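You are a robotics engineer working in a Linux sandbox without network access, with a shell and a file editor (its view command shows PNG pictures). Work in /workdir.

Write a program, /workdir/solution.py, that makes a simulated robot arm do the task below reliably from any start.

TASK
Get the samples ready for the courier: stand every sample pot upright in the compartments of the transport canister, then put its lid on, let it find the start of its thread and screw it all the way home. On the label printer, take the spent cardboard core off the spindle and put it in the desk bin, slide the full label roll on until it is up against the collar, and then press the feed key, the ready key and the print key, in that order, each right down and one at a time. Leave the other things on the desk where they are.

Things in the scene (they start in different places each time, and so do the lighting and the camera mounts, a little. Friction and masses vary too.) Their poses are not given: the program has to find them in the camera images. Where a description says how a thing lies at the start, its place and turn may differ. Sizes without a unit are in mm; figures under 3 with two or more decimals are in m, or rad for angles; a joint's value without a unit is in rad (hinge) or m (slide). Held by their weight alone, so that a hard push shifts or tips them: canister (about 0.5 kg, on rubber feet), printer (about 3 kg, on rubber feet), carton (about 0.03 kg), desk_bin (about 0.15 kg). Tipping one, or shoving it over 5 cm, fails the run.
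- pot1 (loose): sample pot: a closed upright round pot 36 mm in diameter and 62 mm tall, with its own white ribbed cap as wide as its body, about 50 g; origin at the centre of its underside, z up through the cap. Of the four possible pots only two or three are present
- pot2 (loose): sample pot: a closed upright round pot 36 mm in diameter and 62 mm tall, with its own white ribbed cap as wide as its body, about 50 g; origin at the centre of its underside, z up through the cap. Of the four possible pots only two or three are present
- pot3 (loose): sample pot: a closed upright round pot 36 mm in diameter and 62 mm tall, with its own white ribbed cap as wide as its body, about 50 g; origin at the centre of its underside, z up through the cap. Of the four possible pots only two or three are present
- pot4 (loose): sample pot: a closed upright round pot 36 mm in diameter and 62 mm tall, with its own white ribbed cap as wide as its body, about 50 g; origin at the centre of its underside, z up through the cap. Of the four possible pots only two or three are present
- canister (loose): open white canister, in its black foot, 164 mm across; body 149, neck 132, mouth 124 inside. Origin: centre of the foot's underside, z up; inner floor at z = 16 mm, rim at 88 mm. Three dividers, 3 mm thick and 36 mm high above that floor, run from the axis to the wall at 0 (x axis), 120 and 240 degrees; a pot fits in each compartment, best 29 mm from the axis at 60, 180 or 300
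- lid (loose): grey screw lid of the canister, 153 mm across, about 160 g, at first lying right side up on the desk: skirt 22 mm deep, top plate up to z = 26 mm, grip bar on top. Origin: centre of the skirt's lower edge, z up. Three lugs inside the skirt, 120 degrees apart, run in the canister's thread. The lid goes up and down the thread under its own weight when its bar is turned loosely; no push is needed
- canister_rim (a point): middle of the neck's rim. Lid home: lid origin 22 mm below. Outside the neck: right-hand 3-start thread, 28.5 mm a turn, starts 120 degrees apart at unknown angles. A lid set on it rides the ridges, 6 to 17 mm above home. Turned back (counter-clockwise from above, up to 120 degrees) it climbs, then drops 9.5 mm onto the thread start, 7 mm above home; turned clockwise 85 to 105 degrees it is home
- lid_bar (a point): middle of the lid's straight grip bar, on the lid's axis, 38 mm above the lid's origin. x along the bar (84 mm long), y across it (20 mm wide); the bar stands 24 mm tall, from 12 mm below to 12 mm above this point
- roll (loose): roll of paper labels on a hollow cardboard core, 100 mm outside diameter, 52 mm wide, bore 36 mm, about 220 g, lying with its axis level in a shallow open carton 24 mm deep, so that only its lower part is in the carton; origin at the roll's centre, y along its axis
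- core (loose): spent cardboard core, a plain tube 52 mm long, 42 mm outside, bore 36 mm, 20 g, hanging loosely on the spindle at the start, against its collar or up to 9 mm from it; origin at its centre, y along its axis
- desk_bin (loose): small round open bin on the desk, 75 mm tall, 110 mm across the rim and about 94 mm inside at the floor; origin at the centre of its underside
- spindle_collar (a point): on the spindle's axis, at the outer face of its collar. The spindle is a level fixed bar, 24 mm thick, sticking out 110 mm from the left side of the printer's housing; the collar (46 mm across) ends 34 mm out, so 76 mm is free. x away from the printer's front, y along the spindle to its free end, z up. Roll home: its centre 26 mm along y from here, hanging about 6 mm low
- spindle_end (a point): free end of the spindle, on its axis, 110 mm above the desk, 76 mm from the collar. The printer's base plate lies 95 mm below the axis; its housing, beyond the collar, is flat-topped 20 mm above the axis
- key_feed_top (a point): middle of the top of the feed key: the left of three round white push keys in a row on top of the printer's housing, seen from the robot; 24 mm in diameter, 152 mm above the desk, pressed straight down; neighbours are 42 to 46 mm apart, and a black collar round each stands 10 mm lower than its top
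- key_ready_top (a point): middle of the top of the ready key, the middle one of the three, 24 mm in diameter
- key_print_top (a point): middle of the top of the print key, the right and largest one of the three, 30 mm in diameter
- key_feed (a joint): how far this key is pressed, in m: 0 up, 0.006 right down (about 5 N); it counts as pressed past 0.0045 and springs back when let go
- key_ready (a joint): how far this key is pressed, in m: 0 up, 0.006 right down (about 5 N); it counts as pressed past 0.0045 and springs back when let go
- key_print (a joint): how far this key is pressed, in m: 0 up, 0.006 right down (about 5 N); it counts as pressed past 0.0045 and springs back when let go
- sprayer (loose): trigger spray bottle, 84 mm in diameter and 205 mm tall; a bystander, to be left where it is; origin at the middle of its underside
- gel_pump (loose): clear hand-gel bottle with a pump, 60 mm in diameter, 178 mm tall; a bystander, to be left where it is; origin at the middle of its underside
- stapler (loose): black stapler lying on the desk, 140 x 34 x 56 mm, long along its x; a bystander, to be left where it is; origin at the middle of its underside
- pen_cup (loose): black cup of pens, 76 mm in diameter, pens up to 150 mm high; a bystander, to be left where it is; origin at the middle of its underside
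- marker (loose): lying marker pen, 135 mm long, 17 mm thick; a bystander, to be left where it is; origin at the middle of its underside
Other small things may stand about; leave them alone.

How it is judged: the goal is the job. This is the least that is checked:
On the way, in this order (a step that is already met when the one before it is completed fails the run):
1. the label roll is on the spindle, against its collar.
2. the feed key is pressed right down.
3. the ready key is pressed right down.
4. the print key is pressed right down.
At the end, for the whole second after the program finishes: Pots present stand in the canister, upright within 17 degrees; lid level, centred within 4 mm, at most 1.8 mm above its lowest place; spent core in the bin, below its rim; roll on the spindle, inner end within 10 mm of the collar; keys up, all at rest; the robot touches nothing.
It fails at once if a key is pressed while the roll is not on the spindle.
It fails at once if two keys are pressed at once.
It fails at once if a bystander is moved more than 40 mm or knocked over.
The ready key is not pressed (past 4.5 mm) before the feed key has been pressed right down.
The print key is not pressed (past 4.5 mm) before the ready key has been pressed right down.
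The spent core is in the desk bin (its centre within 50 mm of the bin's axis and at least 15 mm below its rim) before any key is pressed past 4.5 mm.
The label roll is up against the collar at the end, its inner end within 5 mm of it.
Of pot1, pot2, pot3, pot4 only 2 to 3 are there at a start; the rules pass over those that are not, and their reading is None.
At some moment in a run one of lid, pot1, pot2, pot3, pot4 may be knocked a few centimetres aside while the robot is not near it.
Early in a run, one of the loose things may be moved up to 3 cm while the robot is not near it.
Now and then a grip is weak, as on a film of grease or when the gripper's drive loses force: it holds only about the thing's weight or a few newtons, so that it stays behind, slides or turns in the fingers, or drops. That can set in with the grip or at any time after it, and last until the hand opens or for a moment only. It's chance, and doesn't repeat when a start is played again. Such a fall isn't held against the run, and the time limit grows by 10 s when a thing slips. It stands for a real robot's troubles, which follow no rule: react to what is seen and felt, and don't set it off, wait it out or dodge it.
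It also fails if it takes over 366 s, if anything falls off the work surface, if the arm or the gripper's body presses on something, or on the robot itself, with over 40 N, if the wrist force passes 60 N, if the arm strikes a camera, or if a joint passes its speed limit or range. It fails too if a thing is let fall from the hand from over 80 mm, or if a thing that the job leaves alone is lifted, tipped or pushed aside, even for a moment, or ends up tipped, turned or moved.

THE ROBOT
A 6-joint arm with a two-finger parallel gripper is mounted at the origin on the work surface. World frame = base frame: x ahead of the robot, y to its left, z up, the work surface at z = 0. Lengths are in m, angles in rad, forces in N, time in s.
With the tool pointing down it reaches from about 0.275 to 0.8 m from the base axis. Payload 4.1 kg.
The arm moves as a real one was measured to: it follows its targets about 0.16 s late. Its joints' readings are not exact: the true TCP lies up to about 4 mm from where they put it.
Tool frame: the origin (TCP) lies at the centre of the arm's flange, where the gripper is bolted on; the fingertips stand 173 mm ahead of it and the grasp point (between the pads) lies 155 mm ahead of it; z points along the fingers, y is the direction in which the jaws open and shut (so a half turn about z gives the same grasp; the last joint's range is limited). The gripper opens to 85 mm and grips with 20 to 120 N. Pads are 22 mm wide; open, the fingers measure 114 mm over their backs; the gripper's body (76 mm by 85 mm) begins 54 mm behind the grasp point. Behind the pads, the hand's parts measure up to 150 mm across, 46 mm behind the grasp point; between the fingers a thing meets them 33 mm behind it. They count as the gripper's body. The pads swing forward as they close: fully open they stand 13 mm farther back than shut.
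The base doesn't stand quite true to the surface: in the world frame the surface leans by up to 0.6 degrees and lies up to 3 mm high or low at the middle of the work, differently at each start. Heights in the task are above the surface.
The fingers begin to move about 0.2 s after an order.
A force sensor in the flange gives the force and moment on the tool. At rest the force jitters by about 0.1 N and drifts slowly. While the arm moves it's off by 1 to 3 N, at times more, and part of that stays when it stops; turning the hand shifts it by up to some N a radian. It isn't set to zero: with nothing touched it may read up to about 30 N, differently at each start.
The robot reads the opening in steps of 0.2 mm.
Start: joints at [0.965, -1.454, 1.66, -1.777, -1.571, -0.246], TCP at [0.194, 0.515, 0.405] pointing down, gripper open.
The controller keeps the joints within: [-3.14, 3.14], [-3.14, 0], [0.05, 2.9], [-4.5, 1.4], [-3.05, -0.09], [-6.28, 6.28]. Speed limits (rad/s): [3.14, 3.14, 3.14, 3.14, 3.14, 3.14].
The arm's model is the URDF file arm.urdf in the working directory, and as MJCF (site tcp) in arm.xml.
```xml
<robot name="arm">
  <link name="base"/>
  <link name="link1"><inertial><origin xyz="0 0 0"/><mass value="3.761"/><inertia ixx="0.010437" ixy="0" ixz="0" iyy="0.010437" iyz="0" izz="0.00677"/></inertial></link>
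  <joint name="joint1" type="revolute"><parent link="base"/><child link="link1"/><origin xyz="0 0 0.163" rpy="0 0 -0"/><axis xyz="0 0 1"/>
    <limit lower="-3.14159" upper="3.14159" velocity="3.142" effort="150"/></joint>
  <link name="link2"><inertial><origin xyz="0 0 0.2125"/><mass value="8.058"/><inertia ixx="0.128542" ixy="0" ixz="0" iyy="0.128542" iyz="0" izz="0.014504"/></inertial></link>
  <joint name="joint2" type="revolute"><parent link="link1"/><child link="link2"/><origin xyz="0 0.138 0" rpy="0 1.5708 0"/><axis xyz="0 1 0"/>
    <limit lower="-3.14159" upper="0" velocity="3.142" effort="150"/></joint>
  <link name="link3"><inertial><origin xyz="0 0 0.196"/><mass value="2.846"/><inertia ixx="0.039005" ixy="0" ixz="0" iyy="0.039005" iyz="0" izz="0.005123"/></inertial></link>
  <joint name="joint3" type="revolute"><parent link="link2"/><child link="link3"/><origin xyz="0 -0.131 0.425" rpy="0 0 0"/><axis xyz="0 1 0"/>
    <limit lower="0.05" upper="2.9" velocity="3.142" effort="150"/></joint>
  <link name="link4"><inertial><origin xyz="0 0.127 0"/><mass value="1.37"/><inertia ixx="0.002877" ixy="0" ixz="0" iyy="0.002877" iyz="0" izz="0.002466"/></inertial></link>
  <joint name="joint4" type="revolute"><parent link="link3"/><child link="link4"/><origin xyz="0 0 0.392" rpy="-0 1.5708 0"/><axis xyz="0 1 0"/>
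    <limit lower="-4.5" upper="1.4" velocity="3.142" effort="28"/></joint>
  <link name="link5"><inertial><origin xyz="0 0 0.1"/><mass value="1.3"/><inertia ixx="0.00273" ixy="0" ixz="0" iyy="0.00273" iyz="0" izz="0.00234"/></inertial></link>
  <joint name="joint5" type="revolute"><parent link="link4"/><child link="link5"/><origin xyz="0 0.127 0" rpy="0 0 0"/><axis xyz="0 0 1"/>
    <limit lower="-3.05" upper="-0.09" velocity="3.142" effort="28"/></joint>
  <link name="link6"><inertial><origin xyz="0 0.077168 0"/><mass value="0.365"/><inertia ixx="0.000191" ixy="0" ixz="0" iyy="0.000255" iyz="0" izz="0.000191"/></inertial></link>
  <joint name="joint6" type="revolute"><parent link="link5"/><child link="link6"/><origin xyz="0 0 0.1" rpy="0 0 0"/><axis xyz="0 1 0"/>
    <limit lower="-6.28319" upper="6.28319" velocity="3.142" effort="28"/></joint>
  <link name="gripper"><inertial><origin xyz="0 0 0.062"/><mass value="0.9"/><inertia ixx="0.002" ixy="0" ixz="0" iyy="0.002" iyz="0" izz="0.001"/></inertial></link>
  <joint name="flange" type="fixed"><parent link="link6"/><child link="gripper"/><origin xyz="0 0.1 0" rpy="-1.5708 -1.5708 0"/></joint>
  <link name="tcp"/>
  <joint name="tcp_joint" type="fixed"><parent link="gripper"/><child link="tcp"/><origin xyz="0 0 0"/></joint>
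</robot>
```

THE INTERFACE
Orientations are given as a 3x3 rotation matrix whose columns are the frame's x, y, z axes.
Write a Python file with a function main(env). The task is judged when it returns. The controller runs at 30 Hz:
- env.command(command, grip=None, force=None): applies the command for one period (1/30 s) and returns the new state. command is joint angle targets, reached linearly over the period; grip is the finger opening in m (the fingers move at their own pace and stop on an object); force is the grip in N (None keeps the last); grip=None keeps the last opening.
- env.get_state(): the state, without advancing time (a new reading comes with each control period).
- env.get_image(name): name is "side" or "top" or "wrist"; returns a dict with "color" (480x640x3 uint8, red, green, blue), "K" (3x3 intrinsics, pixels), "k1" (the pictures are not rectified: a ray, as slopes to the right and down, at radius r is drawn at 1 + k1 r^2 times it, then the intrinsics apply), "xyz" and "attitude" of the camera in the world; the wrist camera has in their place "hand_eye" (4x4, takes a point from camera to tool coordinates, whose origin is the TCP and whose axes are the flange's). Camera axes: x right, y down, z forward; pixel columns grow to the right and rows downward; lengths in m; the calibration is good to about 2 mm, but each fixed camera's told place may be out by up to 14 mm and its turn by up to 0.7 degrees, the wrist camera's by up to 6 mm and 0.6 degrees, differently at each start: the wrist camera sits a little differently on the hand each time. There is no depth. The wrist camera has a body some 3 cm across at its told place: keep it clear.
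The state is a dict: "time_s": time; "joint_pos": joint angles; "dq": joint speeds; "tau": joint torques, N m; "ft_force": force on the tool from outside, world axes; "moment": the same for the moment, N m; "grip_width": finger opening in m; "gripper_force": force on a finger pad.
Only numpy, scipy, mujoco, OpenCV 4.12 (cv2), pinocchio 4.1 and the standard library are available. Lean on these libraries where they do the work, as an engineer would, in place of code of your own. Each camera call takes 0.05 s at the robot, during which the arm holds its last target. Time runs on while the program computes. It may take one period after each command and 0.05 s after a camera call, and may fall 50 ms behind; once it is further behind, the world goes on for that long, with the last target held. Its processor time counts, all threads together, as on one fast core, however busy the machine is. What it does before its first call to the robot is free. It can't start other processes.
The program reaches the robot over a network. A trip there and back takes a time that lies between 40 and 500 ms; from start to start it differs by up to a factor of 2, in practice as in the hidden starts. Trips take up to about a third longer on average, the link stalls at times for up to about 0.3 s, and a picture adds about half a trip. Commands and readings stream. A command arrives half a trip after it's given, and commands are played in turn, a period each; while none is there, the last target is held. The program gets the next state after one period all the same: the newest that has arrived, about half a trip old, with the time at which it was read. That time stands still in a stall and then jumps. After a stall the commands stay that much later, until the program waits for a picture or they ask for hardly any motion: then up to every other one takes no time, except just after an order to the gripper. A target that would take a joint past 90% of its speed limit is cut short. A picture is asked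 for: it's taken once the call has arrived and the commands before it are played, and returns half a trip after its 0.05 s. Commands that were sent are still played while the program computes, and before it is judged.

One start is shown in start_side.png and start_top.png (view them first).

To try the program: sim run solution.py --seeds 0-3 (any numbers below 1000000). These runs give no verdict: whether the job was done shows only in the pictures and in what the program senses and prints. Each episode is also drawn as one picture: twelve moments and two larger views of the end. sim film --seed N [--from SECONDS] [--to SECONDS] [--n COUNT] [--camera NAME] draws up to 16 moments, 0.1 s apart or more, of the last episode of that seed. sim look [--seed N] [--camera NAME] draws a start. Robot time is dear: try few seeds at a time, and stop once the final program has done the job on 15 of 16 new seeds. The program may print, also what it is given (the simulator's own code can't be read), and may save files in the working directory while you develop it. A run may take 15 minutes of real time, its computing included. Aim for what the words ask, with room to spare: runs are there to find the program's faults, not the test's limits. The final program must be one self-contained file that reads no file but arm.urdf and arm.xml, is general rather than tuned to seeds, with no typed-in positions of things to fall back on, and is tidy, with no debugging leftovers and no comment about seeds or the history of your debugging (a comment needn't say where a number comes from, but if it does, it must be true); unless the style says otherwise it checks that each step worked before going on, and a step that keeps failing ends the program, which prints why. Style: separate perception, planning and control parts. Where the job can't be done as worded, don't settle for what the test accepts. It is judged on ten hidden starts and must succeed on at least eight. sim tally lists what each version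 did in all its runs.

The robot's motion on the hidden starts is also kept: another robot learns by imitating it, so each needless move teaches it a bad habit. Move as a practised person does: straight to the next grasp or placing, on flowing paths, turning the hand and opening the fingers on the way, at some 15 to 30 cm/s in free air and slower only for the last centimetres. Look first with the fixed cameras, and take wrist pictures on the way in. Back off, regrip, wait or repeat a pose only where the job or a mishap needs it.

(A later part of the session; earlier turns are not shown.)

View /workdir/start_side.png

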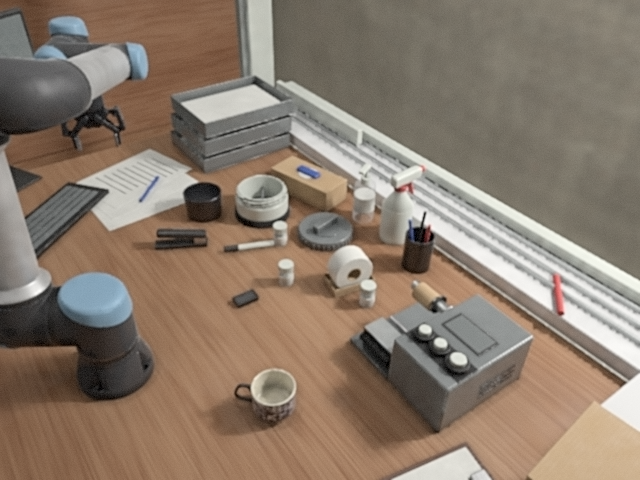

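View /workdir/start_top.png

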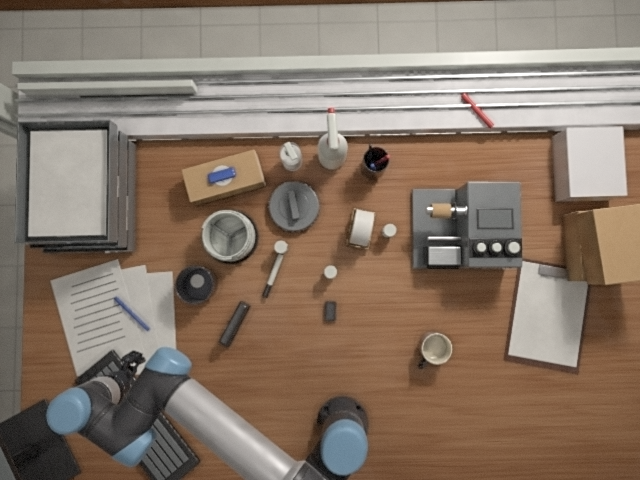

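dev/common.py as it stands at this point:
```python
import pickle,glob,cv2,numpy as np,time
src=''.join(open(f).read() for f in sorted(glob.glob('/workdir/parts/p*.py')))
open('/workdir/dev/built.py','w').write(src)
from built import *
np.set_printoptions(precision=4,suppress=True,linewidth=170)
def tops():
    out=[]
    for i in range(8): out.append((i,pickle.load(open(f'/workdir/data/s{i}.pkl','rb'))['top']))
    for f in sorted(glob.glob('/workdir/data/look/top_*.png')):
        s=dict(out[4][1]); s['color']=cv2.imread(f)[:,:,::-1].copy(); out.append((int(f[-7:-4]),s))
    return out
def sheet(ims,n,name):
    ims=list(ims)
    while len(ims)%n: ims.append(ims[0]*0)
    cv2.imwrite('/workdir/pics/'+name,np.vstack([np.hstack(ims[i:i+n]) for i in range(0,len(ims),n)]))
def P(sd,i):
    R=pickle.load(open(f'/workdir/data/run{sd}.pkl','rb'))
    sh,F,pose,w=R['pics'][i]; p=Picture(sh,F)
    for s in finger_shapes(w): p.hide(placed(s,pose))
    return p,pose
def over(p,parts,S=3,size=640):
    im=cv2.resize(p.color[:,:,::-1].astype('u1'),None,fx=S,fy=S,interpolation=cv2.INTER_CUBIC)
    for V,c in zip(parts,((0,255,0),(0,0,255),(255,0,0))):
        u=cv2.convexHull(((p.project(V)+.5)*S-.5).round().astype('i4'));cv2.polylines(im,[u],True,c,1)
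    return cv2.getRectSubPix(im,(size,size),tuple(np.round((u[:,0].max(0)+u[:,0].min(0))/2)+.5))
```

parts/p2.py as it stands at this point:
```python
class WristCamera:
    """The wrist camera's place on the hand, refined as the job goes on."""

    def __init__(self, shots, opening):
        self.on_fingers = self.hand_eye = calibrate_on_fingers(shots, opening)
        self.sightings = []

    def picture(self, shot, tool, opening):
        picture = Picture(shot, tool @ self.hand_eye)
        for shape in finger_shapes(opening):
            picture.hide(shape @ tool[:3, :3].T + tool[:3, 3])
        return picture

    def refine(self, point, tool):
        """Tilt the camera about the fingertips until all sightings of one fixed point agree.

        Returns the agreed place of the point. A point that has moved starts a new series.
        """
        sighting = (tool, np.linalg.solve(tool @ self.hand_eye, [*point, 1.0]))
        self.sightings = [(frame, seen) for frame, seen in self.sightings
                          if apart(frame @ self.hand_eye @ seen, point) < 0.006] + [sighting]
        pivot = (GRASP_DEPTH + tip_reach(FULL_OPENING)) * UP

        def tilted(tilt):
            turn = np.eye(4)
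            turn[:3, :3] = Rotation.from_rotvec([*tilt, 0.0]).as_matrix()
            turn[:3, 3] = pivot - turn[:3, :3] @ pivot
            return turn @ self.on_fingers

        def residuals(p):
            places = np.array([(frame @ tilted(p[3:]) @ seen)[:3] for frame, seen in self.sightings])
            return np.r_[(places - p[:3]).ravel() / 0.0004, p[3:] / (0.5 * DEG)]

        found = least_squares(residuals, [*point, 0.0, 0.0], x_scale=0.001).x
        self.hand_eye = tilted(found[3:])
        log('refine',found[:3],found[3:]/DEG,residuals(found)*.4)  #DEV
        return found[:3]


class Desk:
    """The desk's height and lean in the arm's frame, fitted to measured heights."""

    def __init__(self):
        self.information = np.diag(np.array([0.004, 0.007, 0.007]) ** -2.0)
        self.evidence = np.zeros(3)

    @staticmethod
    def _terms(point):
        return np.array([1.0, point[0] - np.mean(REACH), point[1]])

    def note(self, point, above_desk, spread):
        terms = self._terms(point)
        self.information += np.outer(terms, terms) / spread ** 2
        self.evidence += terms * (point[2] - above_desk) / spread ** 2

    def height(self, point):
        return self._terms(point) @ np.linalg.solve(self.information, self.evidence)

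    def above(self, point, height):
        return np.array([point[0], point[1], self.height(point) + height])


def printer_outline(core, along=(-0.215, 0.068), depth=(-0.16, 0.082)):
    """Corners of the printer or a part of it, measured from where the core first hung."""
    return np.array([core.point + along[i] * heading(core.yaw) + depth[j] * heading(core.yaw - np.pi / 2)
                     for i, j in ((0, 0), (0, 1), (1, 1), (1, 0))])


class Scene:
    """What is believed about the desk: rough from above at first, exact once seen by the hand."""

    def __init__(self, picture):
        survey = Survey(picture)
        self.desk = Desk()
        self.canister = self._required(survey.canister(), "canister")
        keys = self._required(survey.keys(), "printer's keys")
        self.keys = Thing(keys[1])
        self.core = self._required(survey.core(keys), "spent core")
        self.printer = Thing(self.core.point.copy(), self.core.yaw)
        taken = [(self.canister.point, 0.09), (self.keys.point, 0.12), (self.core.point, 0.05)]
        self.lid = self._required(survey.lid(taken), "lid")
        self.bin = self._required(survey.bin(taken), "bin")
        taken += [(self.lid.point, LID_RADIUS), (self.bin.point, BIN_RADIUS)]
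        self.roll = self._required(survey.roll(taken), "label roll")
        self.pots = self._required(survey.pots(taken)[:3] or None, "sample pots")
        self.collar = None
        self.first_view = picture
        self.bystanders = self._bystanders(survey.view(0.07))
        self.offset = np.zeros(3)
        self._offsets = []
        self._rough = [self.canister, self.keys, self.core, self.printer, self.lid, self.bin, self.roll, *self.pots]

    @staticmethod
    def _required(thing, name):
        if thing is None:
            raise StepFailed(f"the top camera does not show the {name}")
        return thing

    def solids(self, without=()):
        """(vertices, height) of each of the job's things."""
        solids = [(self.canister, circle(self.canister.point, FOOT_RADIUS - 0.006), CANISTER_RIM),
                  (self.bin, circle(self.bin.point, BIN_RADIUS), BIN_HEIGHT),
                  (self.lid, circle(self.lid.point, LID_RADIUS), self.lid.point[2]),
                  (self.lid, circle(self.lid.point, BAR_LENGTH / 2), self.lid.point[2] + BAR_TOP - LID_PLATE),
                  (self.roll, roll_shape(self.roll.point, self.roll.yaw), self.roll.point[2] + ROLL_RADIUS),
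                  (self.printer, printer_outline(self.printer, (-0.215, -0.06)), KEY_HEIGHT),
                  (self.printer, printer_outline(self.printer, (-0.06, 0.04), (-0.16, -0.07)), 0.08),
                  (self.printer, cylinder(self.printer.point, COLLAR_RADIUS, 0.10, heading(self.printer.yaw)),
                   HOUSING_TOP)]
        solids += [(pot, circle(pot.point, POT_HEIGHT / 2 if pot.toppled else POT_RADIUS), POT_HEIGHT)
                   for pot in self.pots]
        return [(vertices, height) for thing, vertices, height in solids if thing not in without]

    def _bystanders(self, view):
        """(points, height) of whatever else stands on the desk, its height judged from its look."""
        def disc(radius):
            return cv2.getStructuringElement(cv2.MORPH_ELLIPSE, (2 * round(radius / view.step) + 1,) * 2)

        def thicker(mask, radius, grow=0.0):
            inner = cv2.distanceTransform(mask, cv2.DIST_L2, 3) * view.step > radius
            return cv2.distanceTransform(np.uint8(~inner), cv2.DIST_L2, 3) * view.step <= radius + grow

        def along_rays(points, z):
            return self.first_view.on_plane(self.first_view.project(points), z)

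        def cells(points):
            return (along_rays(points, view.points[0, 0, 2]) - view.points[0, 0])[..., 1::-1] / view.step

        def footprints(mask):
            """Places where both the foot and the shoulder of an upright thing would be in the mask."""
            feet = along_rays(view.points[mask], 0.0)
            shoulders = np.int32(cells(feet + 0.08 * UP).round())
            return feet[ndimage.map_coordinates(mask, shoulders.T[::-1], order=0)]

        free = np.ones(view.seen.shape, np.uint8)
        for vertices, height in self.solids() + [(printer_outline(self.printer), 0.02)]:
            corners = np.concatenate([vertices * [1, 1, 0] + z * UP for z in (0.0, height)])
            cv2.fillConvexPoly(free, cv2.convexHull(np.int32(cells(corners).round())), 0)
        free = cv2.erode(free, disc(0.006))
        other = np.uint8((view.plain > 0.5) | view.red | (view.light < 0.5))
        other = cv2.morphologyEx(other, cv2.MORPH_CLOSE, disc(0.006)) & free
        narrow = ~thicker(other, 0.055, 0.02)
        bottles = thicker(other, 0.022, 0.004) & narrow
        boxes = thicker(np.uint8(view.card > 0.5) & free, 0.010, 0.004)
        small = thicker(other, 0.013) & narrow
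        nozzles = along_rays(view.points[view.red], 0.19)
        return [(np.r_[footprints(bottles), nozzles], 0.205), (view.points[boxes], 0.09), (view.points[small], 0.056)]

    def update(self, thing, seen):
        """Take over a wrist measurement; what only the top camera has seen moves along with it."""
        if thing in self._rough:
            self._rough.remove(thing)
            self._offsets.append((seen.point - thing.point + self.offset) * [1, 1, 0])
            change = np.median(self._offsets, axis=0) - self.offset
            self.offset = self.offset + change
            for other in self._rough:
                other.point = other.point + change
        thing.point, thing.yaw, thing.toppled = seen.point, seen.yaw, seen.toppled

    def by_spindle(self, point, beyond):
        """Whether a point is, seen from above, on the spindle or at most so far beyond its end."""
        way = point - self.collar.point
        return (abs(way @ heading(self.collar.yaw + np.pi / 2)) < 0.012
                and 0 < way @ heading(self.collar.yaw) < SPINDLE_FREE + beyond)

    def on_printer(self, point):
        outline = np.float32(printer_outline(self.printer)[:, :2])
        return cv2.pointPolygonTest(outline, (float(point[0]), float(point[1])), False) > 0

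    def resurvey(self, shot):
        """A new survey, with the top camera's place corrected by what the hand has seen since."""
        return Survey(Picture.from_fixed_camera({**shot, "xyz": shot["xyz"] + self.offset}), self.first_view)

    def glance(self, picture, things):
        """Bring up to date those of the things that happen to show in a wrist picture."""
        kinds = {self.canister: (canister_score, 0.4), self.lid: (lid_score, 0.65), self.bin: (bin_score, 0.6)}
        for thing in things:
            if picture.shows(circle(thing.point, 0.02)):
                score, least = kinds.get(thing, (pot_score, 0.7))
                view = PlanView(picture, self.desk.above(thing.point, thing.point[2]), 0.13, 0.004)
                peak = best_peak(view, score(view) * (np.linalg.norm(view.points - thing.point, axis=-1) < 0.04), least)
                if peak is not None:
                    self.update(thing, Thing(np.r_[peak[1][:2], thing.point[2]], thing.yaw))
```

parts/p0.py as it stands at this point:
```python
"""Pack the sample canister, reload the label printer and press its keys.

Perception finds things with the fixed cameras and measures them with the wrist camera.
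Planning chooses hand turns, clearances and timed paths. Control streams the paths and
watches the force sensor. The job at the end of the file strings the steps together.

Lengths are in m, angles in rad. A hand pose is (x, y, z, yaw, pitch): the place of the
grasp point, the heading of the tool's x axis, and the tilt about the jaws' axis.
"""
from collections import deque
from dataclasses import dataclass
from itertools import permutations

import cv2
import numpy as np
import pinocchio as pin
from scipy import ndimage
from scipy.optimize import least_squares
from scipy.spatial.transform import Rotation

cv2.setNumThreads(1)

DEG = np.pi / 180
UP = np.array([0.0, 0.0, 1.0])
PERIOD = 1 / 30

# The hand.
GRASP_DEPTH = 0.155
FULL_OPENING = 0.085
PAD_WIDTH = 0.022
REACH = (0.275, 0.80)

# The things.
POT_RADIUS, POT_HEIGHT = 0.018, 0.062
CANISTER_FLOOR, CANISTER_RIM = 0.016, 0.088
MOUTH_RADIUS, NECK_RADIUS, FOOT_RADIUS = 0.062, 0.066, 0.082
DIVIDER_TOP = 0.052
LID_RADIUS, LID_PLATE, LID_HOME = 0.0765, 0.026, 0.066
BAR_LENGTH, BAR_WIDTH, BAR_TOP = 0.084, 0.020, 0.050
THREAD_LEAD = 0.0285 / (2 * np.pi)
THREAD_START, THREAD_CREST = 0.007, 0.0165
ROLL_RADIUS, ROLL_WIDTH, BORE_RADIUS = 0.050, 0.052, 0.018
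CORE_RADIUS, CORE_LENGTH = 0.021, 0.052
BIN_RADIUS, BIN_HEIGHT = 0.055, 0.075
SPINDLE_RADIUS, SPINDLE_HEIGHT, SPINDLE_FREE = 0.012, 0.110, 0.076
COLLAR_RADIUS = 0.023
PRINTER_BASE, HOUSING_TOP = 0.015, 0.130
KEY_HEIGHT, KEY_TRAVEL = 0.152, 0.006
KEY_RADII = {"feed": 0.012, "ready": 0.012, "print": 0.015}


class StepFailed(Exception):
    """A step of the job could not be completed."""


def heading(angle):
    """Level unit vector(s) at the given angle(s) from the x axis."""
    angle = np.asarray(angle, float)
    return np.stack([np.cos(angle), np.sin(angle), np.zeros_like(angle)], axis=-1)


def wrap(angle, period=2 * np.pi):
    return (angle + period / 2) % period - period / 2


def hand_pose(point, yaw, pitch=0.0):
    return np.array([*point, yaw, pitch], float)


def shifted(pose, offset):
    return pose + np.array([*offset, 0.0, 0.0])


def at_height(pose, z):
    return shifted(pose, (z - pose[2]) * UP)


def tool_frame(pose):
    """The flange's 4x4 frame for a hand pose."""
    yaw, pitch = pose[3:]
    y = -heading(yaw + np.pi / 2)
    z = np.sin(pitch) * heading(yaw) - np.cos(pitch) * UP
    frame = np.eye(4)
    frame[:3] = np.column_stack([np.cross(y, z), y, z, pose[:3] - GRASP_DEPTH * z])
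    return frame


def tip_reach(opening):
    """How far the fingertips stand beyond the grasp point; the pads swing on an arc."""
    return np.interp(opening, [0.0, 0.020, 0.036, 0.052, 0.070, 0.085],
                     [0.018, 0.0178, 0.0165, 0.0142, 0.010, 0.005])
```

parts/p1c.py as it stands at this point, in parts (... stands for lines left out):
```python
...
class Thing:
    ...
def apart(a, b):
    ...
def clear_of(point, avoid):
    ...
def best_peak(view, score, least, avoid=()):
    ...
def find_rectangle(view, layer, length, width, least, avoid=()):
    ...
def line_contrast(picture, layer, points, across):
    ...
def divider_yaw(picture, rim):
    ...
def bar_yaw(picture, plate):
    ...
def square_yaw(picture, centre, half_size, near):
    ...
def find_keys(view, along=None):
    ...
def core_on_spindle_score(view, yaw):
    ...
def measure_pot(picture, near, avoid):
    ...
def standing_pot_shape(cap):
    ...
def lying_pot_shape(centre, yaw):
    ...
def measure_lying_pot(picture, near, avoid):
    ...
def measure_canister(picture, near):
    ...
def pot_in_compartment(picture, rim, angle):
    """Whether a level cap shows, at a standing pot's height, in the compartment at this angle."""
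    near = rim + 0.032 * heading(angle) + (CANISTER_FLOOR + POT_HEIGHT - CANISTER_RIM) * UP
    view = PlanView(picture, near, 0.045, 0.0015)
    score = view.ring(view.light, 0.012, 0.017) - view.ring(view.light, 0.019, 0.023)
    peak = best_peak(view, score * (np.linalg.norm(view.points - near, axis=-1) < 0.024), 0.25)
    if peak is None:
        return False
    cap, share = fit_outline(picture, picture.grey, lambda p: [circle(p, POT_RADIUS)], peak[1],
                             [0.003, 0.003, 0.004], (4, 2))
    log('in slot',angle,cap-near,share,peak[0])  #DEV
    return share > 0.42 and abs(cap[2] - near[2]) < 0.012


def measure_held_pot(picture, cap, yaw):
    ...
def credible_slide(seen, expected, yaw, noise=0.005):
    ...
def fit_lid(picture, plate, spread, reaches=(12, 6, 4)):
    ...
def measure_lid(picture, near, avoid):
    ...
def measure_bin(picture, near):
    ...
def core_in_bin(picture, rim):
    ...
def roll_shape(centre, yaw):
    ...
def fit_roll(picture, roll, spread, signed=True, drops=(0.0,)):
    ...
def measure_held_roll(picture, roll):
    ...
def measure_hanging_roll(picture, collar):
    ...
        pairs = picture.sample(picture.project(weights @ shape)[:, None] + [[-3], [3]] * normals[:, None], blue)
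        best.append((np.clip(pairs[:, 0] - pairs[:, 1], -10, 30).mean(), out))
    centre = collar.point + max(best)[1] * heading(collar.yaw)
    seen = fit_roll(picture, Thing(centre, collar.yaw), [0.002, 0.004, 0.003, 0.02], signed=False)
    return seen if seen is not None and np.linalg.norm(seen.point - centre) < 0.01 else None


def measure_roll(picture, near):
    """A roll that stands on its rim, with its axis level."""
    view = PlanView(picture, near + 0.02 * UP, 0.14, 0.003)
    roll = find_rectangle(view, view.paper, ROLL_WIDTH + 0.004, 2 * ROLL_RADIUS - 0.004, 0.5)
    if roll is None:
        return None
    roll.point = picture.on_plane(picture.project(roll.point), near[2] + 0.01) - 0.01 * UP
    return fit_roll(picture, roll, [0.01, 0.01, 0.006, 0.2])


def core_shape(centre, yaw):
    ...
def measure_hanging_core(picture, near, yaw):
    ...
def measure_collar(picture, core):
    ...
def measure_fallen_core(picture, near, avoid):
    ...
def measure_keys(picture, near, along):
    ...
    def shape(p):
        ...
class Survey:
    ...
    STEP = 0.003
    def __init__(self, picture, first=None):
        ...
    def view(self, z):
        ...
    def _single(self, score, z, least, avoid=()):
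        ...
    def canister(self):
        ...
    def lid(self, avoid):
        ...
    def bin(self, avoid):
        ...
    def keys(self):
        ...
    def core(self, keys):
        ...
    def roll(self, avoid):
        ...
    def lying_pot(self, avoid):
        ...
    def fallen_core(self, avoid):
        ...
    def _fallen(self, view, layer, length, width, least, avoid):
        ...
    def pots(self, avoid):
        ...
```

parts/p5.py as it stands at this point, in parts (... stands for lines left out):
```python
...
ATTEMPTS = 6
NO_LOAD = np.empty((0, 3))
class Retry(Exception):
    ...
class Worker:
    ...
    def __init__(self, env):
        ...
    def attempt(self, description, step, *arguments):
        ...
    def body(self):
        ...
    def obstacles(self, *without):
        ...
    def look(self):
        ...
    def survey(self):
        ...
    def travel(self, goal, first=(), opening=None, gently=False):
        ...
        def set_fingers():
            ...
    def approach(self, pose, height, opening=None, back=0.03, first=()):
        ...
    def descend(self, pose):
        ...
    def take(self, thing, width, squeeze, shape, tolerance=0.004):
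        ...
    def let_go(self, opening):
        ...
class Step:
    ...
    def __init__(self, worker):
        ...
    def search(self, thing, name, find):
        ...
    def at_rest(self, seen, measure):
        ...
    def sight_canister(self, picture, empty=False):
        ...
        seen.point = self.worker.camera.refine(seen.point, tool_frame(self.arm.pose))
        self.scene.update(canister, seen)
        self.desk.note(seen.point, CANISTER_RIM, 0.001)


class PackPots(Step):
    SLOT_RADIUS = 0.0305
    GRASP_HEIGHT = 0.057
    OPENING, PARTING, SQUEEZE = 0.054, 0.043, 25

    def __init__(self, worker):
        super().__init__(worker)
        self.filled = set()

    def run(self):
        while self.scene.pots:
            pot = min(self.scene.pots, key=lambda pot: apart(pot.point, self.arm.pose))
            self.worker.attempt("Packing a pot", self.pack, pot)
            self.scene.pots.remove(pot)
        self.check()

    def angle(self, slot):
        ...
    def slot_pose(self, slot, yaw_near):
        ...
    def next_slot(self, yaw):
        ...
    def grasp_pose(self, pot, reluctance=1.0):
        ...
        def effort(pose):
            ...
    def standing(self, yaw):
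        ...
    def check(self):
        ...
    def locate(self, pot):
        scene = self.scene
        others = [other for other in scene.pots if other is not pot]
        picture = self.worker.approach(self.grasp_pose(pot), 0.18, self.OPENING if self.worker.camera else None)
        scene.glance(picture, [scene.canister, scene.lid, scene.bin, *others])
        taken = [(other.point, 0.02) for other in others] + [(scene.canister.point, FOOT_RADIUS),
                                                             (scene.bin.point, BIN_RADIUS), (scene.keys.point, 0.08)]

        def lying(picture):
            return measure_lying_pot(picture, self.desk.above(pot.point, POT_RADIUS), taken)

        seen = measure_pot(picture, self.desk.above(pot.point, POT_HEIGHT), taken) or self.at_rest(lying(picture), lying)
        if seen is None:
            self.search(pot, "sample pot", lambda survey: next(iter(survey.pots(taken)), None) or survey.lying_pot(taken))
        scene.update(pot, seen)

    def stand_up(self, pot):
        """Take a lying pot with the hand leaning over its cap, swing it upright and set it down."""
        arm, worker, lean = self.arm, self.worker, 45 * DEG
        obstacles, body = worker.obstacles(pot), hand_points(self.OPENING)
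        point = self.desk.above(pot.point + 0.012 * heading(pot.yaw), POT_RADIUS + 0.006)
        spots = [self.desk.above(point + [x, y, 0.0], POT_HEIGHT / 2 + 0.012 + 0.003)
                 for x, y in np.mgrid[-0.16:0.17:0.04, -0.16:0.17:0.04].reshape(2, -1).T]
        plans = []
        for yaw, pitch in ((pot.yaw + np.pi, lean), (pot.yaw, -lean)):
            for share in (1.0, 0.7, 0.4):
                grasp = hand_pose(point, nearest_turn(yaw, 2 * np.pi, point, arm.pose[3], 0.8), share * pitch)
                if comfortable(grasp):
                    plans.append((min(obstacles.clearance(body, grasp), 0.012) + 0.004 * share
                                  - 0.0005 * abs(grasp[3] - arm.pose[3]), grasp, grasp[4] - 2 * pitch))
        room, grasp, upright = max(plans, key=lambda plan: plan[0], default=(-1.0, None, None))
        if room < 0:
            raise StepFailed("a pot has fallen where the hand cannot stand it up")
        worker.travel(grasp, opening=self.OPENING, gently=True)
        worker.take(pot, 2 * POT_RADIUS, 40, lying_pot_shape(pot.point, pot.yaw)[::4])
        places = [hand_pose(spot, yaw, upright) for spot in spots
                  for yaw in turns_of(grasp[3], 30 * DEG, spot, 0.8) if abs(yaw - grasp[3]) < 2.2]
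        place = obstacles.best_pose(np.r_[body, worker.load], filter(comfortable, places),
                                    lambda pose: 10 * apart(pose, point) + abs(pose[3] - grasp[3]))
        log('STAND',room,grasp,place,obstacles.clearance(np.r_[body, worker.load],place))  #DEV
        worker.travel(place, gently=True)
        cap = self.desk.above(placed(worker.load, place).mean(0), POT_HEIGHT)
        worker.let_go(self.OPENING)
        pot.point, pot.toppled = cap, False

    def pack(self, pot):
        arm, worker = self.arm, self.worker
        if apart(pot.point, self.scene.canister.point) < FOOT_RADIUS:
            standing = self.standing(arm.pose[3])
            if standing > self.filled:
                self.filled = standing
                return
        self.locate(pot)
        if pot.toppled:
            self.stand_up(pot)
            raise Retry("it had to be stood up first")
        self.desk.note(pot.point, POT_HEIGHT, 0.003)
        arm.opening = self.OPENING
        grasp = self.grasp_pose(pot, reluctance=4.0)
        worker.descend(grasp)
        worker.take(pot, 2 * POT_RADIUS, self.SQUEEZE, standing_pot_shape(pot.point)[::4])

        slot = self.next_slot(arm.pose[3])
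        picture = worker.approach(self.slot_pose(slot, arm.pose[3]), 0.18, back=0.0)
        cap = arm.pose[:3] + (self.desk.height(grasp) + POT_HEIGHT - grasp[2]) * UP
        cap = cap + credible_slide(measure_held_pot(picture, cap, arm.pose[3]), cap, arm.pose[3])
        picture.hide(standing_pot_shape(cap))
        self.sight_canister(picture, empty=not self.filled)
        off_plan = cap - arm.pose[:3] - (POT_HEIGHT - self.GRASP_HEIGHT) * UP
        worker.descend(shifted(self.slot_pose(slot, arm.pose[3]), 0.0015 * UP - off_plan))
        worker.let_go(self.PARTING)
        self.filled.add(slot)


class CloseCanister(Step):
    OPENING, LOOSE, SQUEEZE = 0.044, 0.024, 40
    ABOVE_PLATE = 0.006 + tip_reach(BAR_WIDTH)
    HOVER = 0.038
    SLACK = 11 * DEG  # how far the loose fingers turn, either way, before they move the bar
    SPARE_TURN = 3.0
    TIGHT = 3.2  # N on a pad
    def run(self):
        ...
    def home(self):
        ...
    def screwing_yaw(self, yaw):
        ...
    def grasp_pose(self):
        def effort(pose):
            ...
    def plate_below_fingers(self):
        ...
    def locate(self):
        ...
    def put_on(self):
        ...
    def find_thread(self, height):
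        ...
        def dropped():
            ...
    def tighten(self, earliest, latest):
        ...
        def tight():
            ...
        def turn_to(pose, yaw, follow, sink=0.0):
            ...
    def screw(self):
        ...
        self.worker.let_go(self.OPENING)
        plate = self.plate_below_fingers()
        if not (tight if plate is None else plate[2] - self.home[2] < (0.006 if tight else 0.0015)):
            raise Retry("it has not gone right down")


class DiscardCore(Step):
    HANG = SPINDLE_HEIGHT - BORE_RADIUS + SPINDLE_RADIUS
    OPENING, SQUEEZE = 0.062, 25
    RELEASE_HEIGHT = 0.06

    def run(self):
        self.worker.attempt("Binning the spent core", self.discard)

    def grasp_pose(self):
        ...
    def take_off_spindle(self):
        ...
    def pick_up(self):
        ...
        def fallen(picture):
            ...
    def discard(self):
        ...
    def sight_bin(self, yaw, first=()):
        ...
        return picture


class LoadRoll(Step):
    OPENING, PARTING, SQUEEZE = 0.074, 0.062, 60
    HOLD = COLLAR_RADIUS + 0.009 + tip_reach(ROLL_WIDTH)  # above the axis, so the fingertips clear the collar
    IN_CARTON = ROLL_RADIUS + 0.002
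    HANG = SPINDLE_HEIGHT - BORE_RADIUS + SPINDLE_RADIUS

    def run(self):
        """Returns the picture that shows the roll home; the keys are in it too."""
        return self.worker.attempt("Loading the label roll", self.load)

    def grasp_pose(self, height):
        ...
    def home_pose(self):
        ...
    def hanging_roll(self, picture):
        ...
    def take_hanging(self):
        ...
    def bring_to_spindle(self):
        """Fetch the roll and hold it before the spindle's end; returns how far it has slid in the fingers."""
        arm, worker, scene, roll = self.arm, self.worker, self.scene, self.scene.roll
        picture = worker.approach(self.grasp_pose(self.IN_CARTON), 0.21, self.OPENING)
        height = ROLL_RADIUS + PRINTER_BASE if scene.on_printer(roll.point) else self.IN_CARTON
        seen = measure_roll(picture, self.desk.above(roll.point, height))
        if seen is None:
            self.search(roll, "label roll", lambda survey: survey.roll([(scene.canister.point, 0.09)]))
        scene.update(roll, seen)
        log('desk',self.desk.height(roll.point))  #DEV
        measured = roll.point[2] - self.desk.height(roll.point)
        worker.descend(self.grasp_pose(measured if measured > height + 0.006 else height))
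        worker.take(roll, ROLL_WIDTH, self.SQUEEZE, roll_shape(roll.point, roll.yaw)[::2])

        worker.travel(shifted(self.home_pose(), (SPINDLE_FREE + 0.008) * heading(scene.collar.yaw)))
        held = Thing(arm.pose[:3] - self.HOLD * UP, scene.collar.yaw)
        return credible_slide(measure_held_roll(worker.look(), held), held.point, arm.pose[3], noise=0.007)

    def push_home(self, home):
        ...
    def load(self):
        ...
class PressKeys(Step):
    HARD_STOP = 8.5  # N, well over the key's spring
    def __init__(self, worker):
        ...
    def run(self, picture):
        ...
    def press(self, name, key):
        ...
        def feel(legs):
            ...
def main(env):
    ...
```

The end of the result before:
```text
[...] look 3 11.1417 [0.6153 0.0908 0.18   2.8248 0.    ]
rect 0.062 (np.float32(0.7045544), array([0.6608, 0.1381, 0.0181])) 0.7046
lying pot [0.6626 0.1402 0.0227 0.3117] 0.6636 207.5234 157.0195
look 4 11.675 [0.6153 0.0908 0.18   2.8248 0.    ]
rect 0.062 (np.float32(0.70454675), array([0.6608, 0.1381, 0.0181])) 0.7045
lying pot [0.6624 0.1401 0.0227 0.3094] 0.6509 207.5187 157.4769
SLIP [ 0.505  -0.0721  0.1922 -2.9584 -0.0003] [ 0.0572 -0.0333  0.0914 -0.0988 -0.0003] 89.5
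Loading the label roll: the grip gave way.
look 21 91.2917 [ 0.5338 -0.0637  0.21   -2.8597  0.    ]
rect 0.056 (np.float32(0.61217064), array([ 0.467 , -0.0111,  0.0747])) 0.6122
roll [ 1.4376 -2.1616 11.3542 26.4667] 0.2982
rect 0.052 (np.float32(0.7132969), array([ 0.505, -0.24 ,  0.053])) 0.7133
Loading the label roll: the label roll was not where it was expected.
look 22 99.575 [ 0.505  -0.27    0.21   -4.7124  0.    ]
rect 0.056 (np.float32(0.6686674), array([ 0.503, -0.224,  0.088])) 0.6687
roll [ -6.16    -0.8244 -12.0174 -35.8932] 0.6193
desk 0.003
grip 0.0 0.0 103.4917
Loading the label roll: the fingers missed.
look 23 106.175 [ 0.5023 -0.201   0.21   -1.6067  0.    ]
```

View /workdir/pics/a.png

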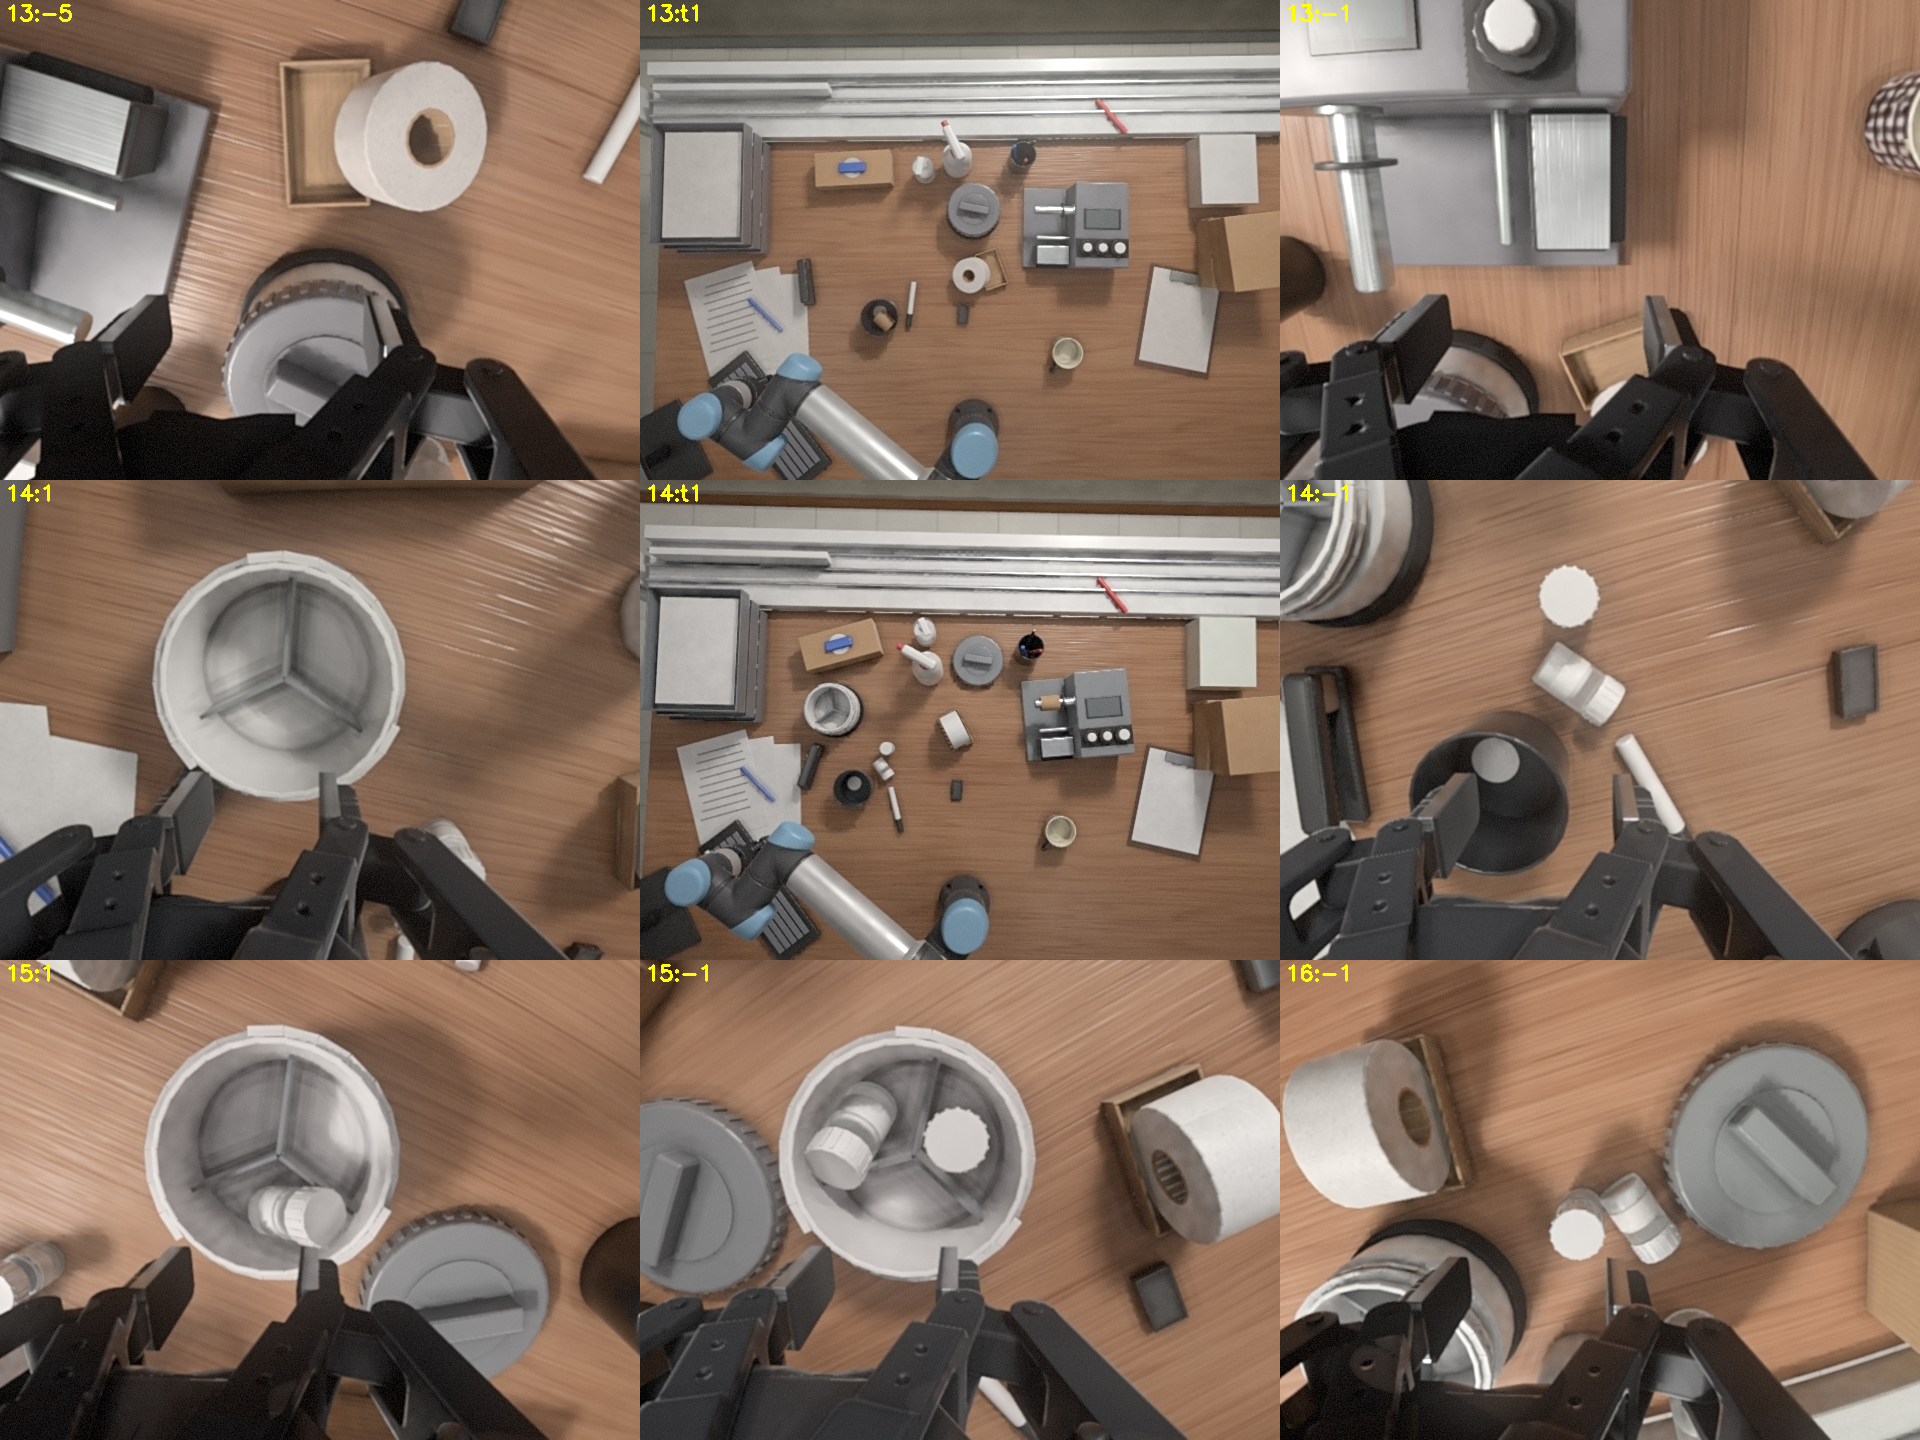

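```bash
cd /workdir; python - <<'E'
s=open('parts/p2.py').read()
s=s.replace("(self.keys.point, 0.12), (self.core.point, 0.05)]","(self.core.point, 0.05), *self.bright_parts()]")
s=s.replace('''    def solids(''','''    def bright_parts(self):
        """(place, radius) of the keys and the shiny print head, which could pass for white things."""
        head = printer_outline(self.printer, *PRINT_HEAD).mean(0)
        return [(self.keys.point, 0.12), (head, 0.07)]

    def solids(''').replace("(-0.06, 0.04), (-0.16, -0.07)","*PRINT_HEAD").replace("printer_outline(self.printer, (-0.215, -0.06))","printer_outline(self.printer, *HOUSING)").replace("printer_outline(self.printer)","printer_outline(self.printer, *PRINTER)").replace("along=(-0.215, 0.068), depth=(-0.16, 0.082)","along, depth")
s=s.replace('"""Corners of the printer or a part of it, measured from where the core first hung."""','"""Corners of the printer or a part of it."""')
open('parts/p2.py','w').write(s)
s=open('parts/p0.py').read()
s=s.replace("KEY_HEIGHT, KEY","""HANGING_HEIGHT = SPINDLE_HEIGHT + SPINDLE_RADIUS - BORE_RADIUS
# Extents along the spindle and towards the printer's back, from where the core first hangs.
PRINTER = ((-0.215, 0.068), (-0.16, 0.082))
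HOUSING = ((-0.215, -0.06), (-0.16, 0.082))
PRINT_HEAD = ((-0.06, 0.04), (-0.16, -0.07))
KEY_HEIGHT, KEY""")
open('parts/p0.py','w').write(s)
s=open('parts/p1c.py').read()
s=s.replace("def measure_roll(picture, near):","def measure_roll(picture, near, avoid):").replace("2 * ROLL_RADIUS - 0.004, 0.5)","2 * ROLL_RADIUS - 0.004, 0.5, avoid)")
s=s.replace("return share > 0.42 and abs(cap","return share > 0.42 and share + peak[0] > 1.17 and abs(cap")
open('parts/p1c.py','w').write(s)
s=open('parts/p5.py').read()
s=s.replace("    HANG = SPINDLE_HEIGHT - BORE_RADIUS + SPINDLE_RADIUS\n","").replace("self.HANG","HANGING_HEIGHT")
s=s.replace("        seen = measure_roll(picture, self.desk.above(roll.point, height))","        avoid = [(scene.canister.point, 0.09), *scene.bright_parts()]\n        seen = measure_roll(picture, self.desk.above(roll.point, height), avoid)").replace("survey.roll([(scene.canister.point, 0.09)])","survey.roll(avoid)")
s=s.replace('''        taken = [(other.point, 0.02) for other in others] + [(scene.canister.point, FOOT_RADIUS),
                                                             (scene.bin.point, BIN_RADIUS), (scene.keys.point, 0.08)]
''','''        taken = [(scene.canister.point, FOOT_RADIUS), (scene.bin.point, BIN_RADIUS), (scene.keys.point, 0.08),
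                 *((other.point, 0.02) for other in others)]
''')
s=s.replace('''            pot = min(self.scene.pots, key=lambda pot: apart(pot.point, self.arm.pose))
            self.worker.attempt("Packing a pot", self.pack, pot)
            self.scene.pots.remove(pot)
''','''            pot = min(self.scene.pots, key=lambda pot: (pot.toppled, apart(pot.point, self.arm.pose)))
            if self.worker.attempt("Packing a pot", self.pack, pot):
                self.scene.pots.remove(pot)
''')
a=s.index("    def stand_up"); b=s.index("        self.desk.note(pot.point, POT_HEIGHT")
s=s[:a]+'''    def lying_grasp(self, pot):
        """(pose, width) of a grasp on a lying pot: leaning over its cap if there is room, else from above."""
        obstacles, now = self.worker.obstacles(pot), self.arm.pose[3]
        near_cap = self.desk.above(pot.point + self.CAP_SIDE * heading(pot.yaw), POT_RADIUS + 0.006)
        middle = self.desk.above(pot.point, POT_RADIUS + 0.002)
        ways = [(near_cap, turn, side * lean * DEG, 2 * POT_RADIUS)
                for turn, side in ((np.pi, 1), (0.0, -1)) for lean in (45, 32, 20)]
        ways += [(middle, quarter * np.pi / 2, 0.0, POT_HEIGHT if quarter % 2 else 2 * POT_RADIUS) for quarter in range(4)]
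        options = []
        for point, turn, pitch, width in ways:
            pose = hand_pose(point, nearest_turn(pot.yaw + turn, 2 * np.pi, point, now, 0.8), pitch)
            room = obstacles.clearance(hand_points(width + 0.012), pose)
            if room > -0.004 and (pitch == 0 or comfortable(pose)):
                options.append((min(room, 0.012) + 0.005 * abs(pitch) - 0.0005 * abs(pose[3] - now), pose, width))
        if not options:
            raise StepFailed("a pot has fallen where the hand cannot get at it")
        return max(options, key=lambda option: option[0])[1:]

    def stand_up(self, pot):
        """Swing a lying pot upright and set it down or, if it is hemmed in, lay it in the open first."""
        worker = self.worker
        grasp, width = self.lying_grasp(pot)
        worker.travel(grasp, opening=width + 0.012, gently=True)
        worker.take(pot, width, 40, lying_pot_shape(pot.point, pot.yaw)[::4])
        swing = np.sign(grasp[4]) * np.pi / 2
        height = POT_HEIGHT / 2 + self.CAP_SIDE + 0.003 if swing else POT_RADIUS + 0.004
        spots = [self.desk.above(grasp[:2] + step, height)
                 for step in np.mgrid[-0.24:0.25:0.04, -0.24:0.25:0.04].reshape(2, -1).T]
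        places = [hand_pose(spot, yaw, grasp[4] - swing) for spot in spots
                  for yaw in turns_of(grasp[3], 45 * DEG, spot, 0.8) if abs(yaw - grasp[3]) < 2.4]
        elbow_room = NO_LOAD if swing else np.concatenate([circle(0.17 * UP, r, count=16) for r in (0.04, 0.08)])
        place = worker.obstacles().best_pose(np.r_[worker.body(), hand_points(width + 0.012), elbow_room],
                                             filter(comfortable, places),
                                             lambda pose: 10 * apart(pose, grasp) + abs(pose[3] - grasp[3]))
        log('STAND',grasp,place)  #DEV
        worker.travel(place, gently=True)
        pot.point = self.desk.above(placed(worker.load, place).mean(0), POT_HEIGHT)
        worker.let_go(width + 0.012)

    def pack(self, pot):
        """Returns False if the pot is found toppled and is left until the standing ones are out of the way."""
        arm, worker = self.arm, self.worker
        if apart(pot.point, self.scene.canister.point) < FOOT_RADIUS:
            standing = self.standing(arm.pose[3])
            if standing - self.filled:
                self.filled |= standing
                return True
        self.locate(pot)
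        if pot.toppled:
            if not all(other.toppled for other in self.scene.pots):
                return False
            self.stand_up(pot)
            raise Retry("it had toppled")
'''+s[b:]
s=s.replace("        self.filled.add(slot)\n","        self.filled.add(slot)\n        return True\n").replace("    GRASP_HEIGHT = 0.057\n","    GRASP_HEIGHT = 0.057\n    CAP_SIDE = 0.012  # how far from its middle a lying pot is gripped\n")
open('parts/p5.py','w').write(s)
E
for s in $(seq 136 199); do p=$(sim look --seed $s --camera top | awk '{print $2}'); mv $p data/look/top_$s.png; done
cd dev; cat > t14.py <<'E'
from common import *
import built; built.log=lambda *a:0
rows=[]
for i,s in tops():
    p=Picture.from_fixed_camera(s)
    try: sc=Scene(p)
    except StepFailed as e: print(i,e); continue
    S=Survey(p); n=len(S.pots([(sc.canister.point,.09),(sc.keys.point,.12)])); v=[sum(map(float,x.split('/'))) for x in S.dbg.split()]
    if n not in (2,3) or any(1.3<x<1.6 for x in v): print(i,n,S.dbg)
    th=[sc.canister,sc.lid,sc.bin,sc.roll,sc.core,sc.keys]+sc.pots
    ims=[cv2.getRectSubPix(s['color'][:,:,::-1].copy(),(44,44),tuple(p.project(t.point))) for t in th]
    while len(ims)<10: ims.append(ims[0]*0)
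    cv2.putText(ims[-1],str(i),(2,25),0,.5,(0,255,255)); rows.append(np.hstack(ims))
sheet(rows,4,'a.png')
E
python t14.py
```

View /workdir/pics/a.png

```text
126 3  0.97/1.00 0.95/1.00 0.94/1.00 0.57/0.79
131 3  0.92/1.00 0.90/1.00 0.78/1.00 0.51/0.85
173 the top camera does not show the printer's keys
```

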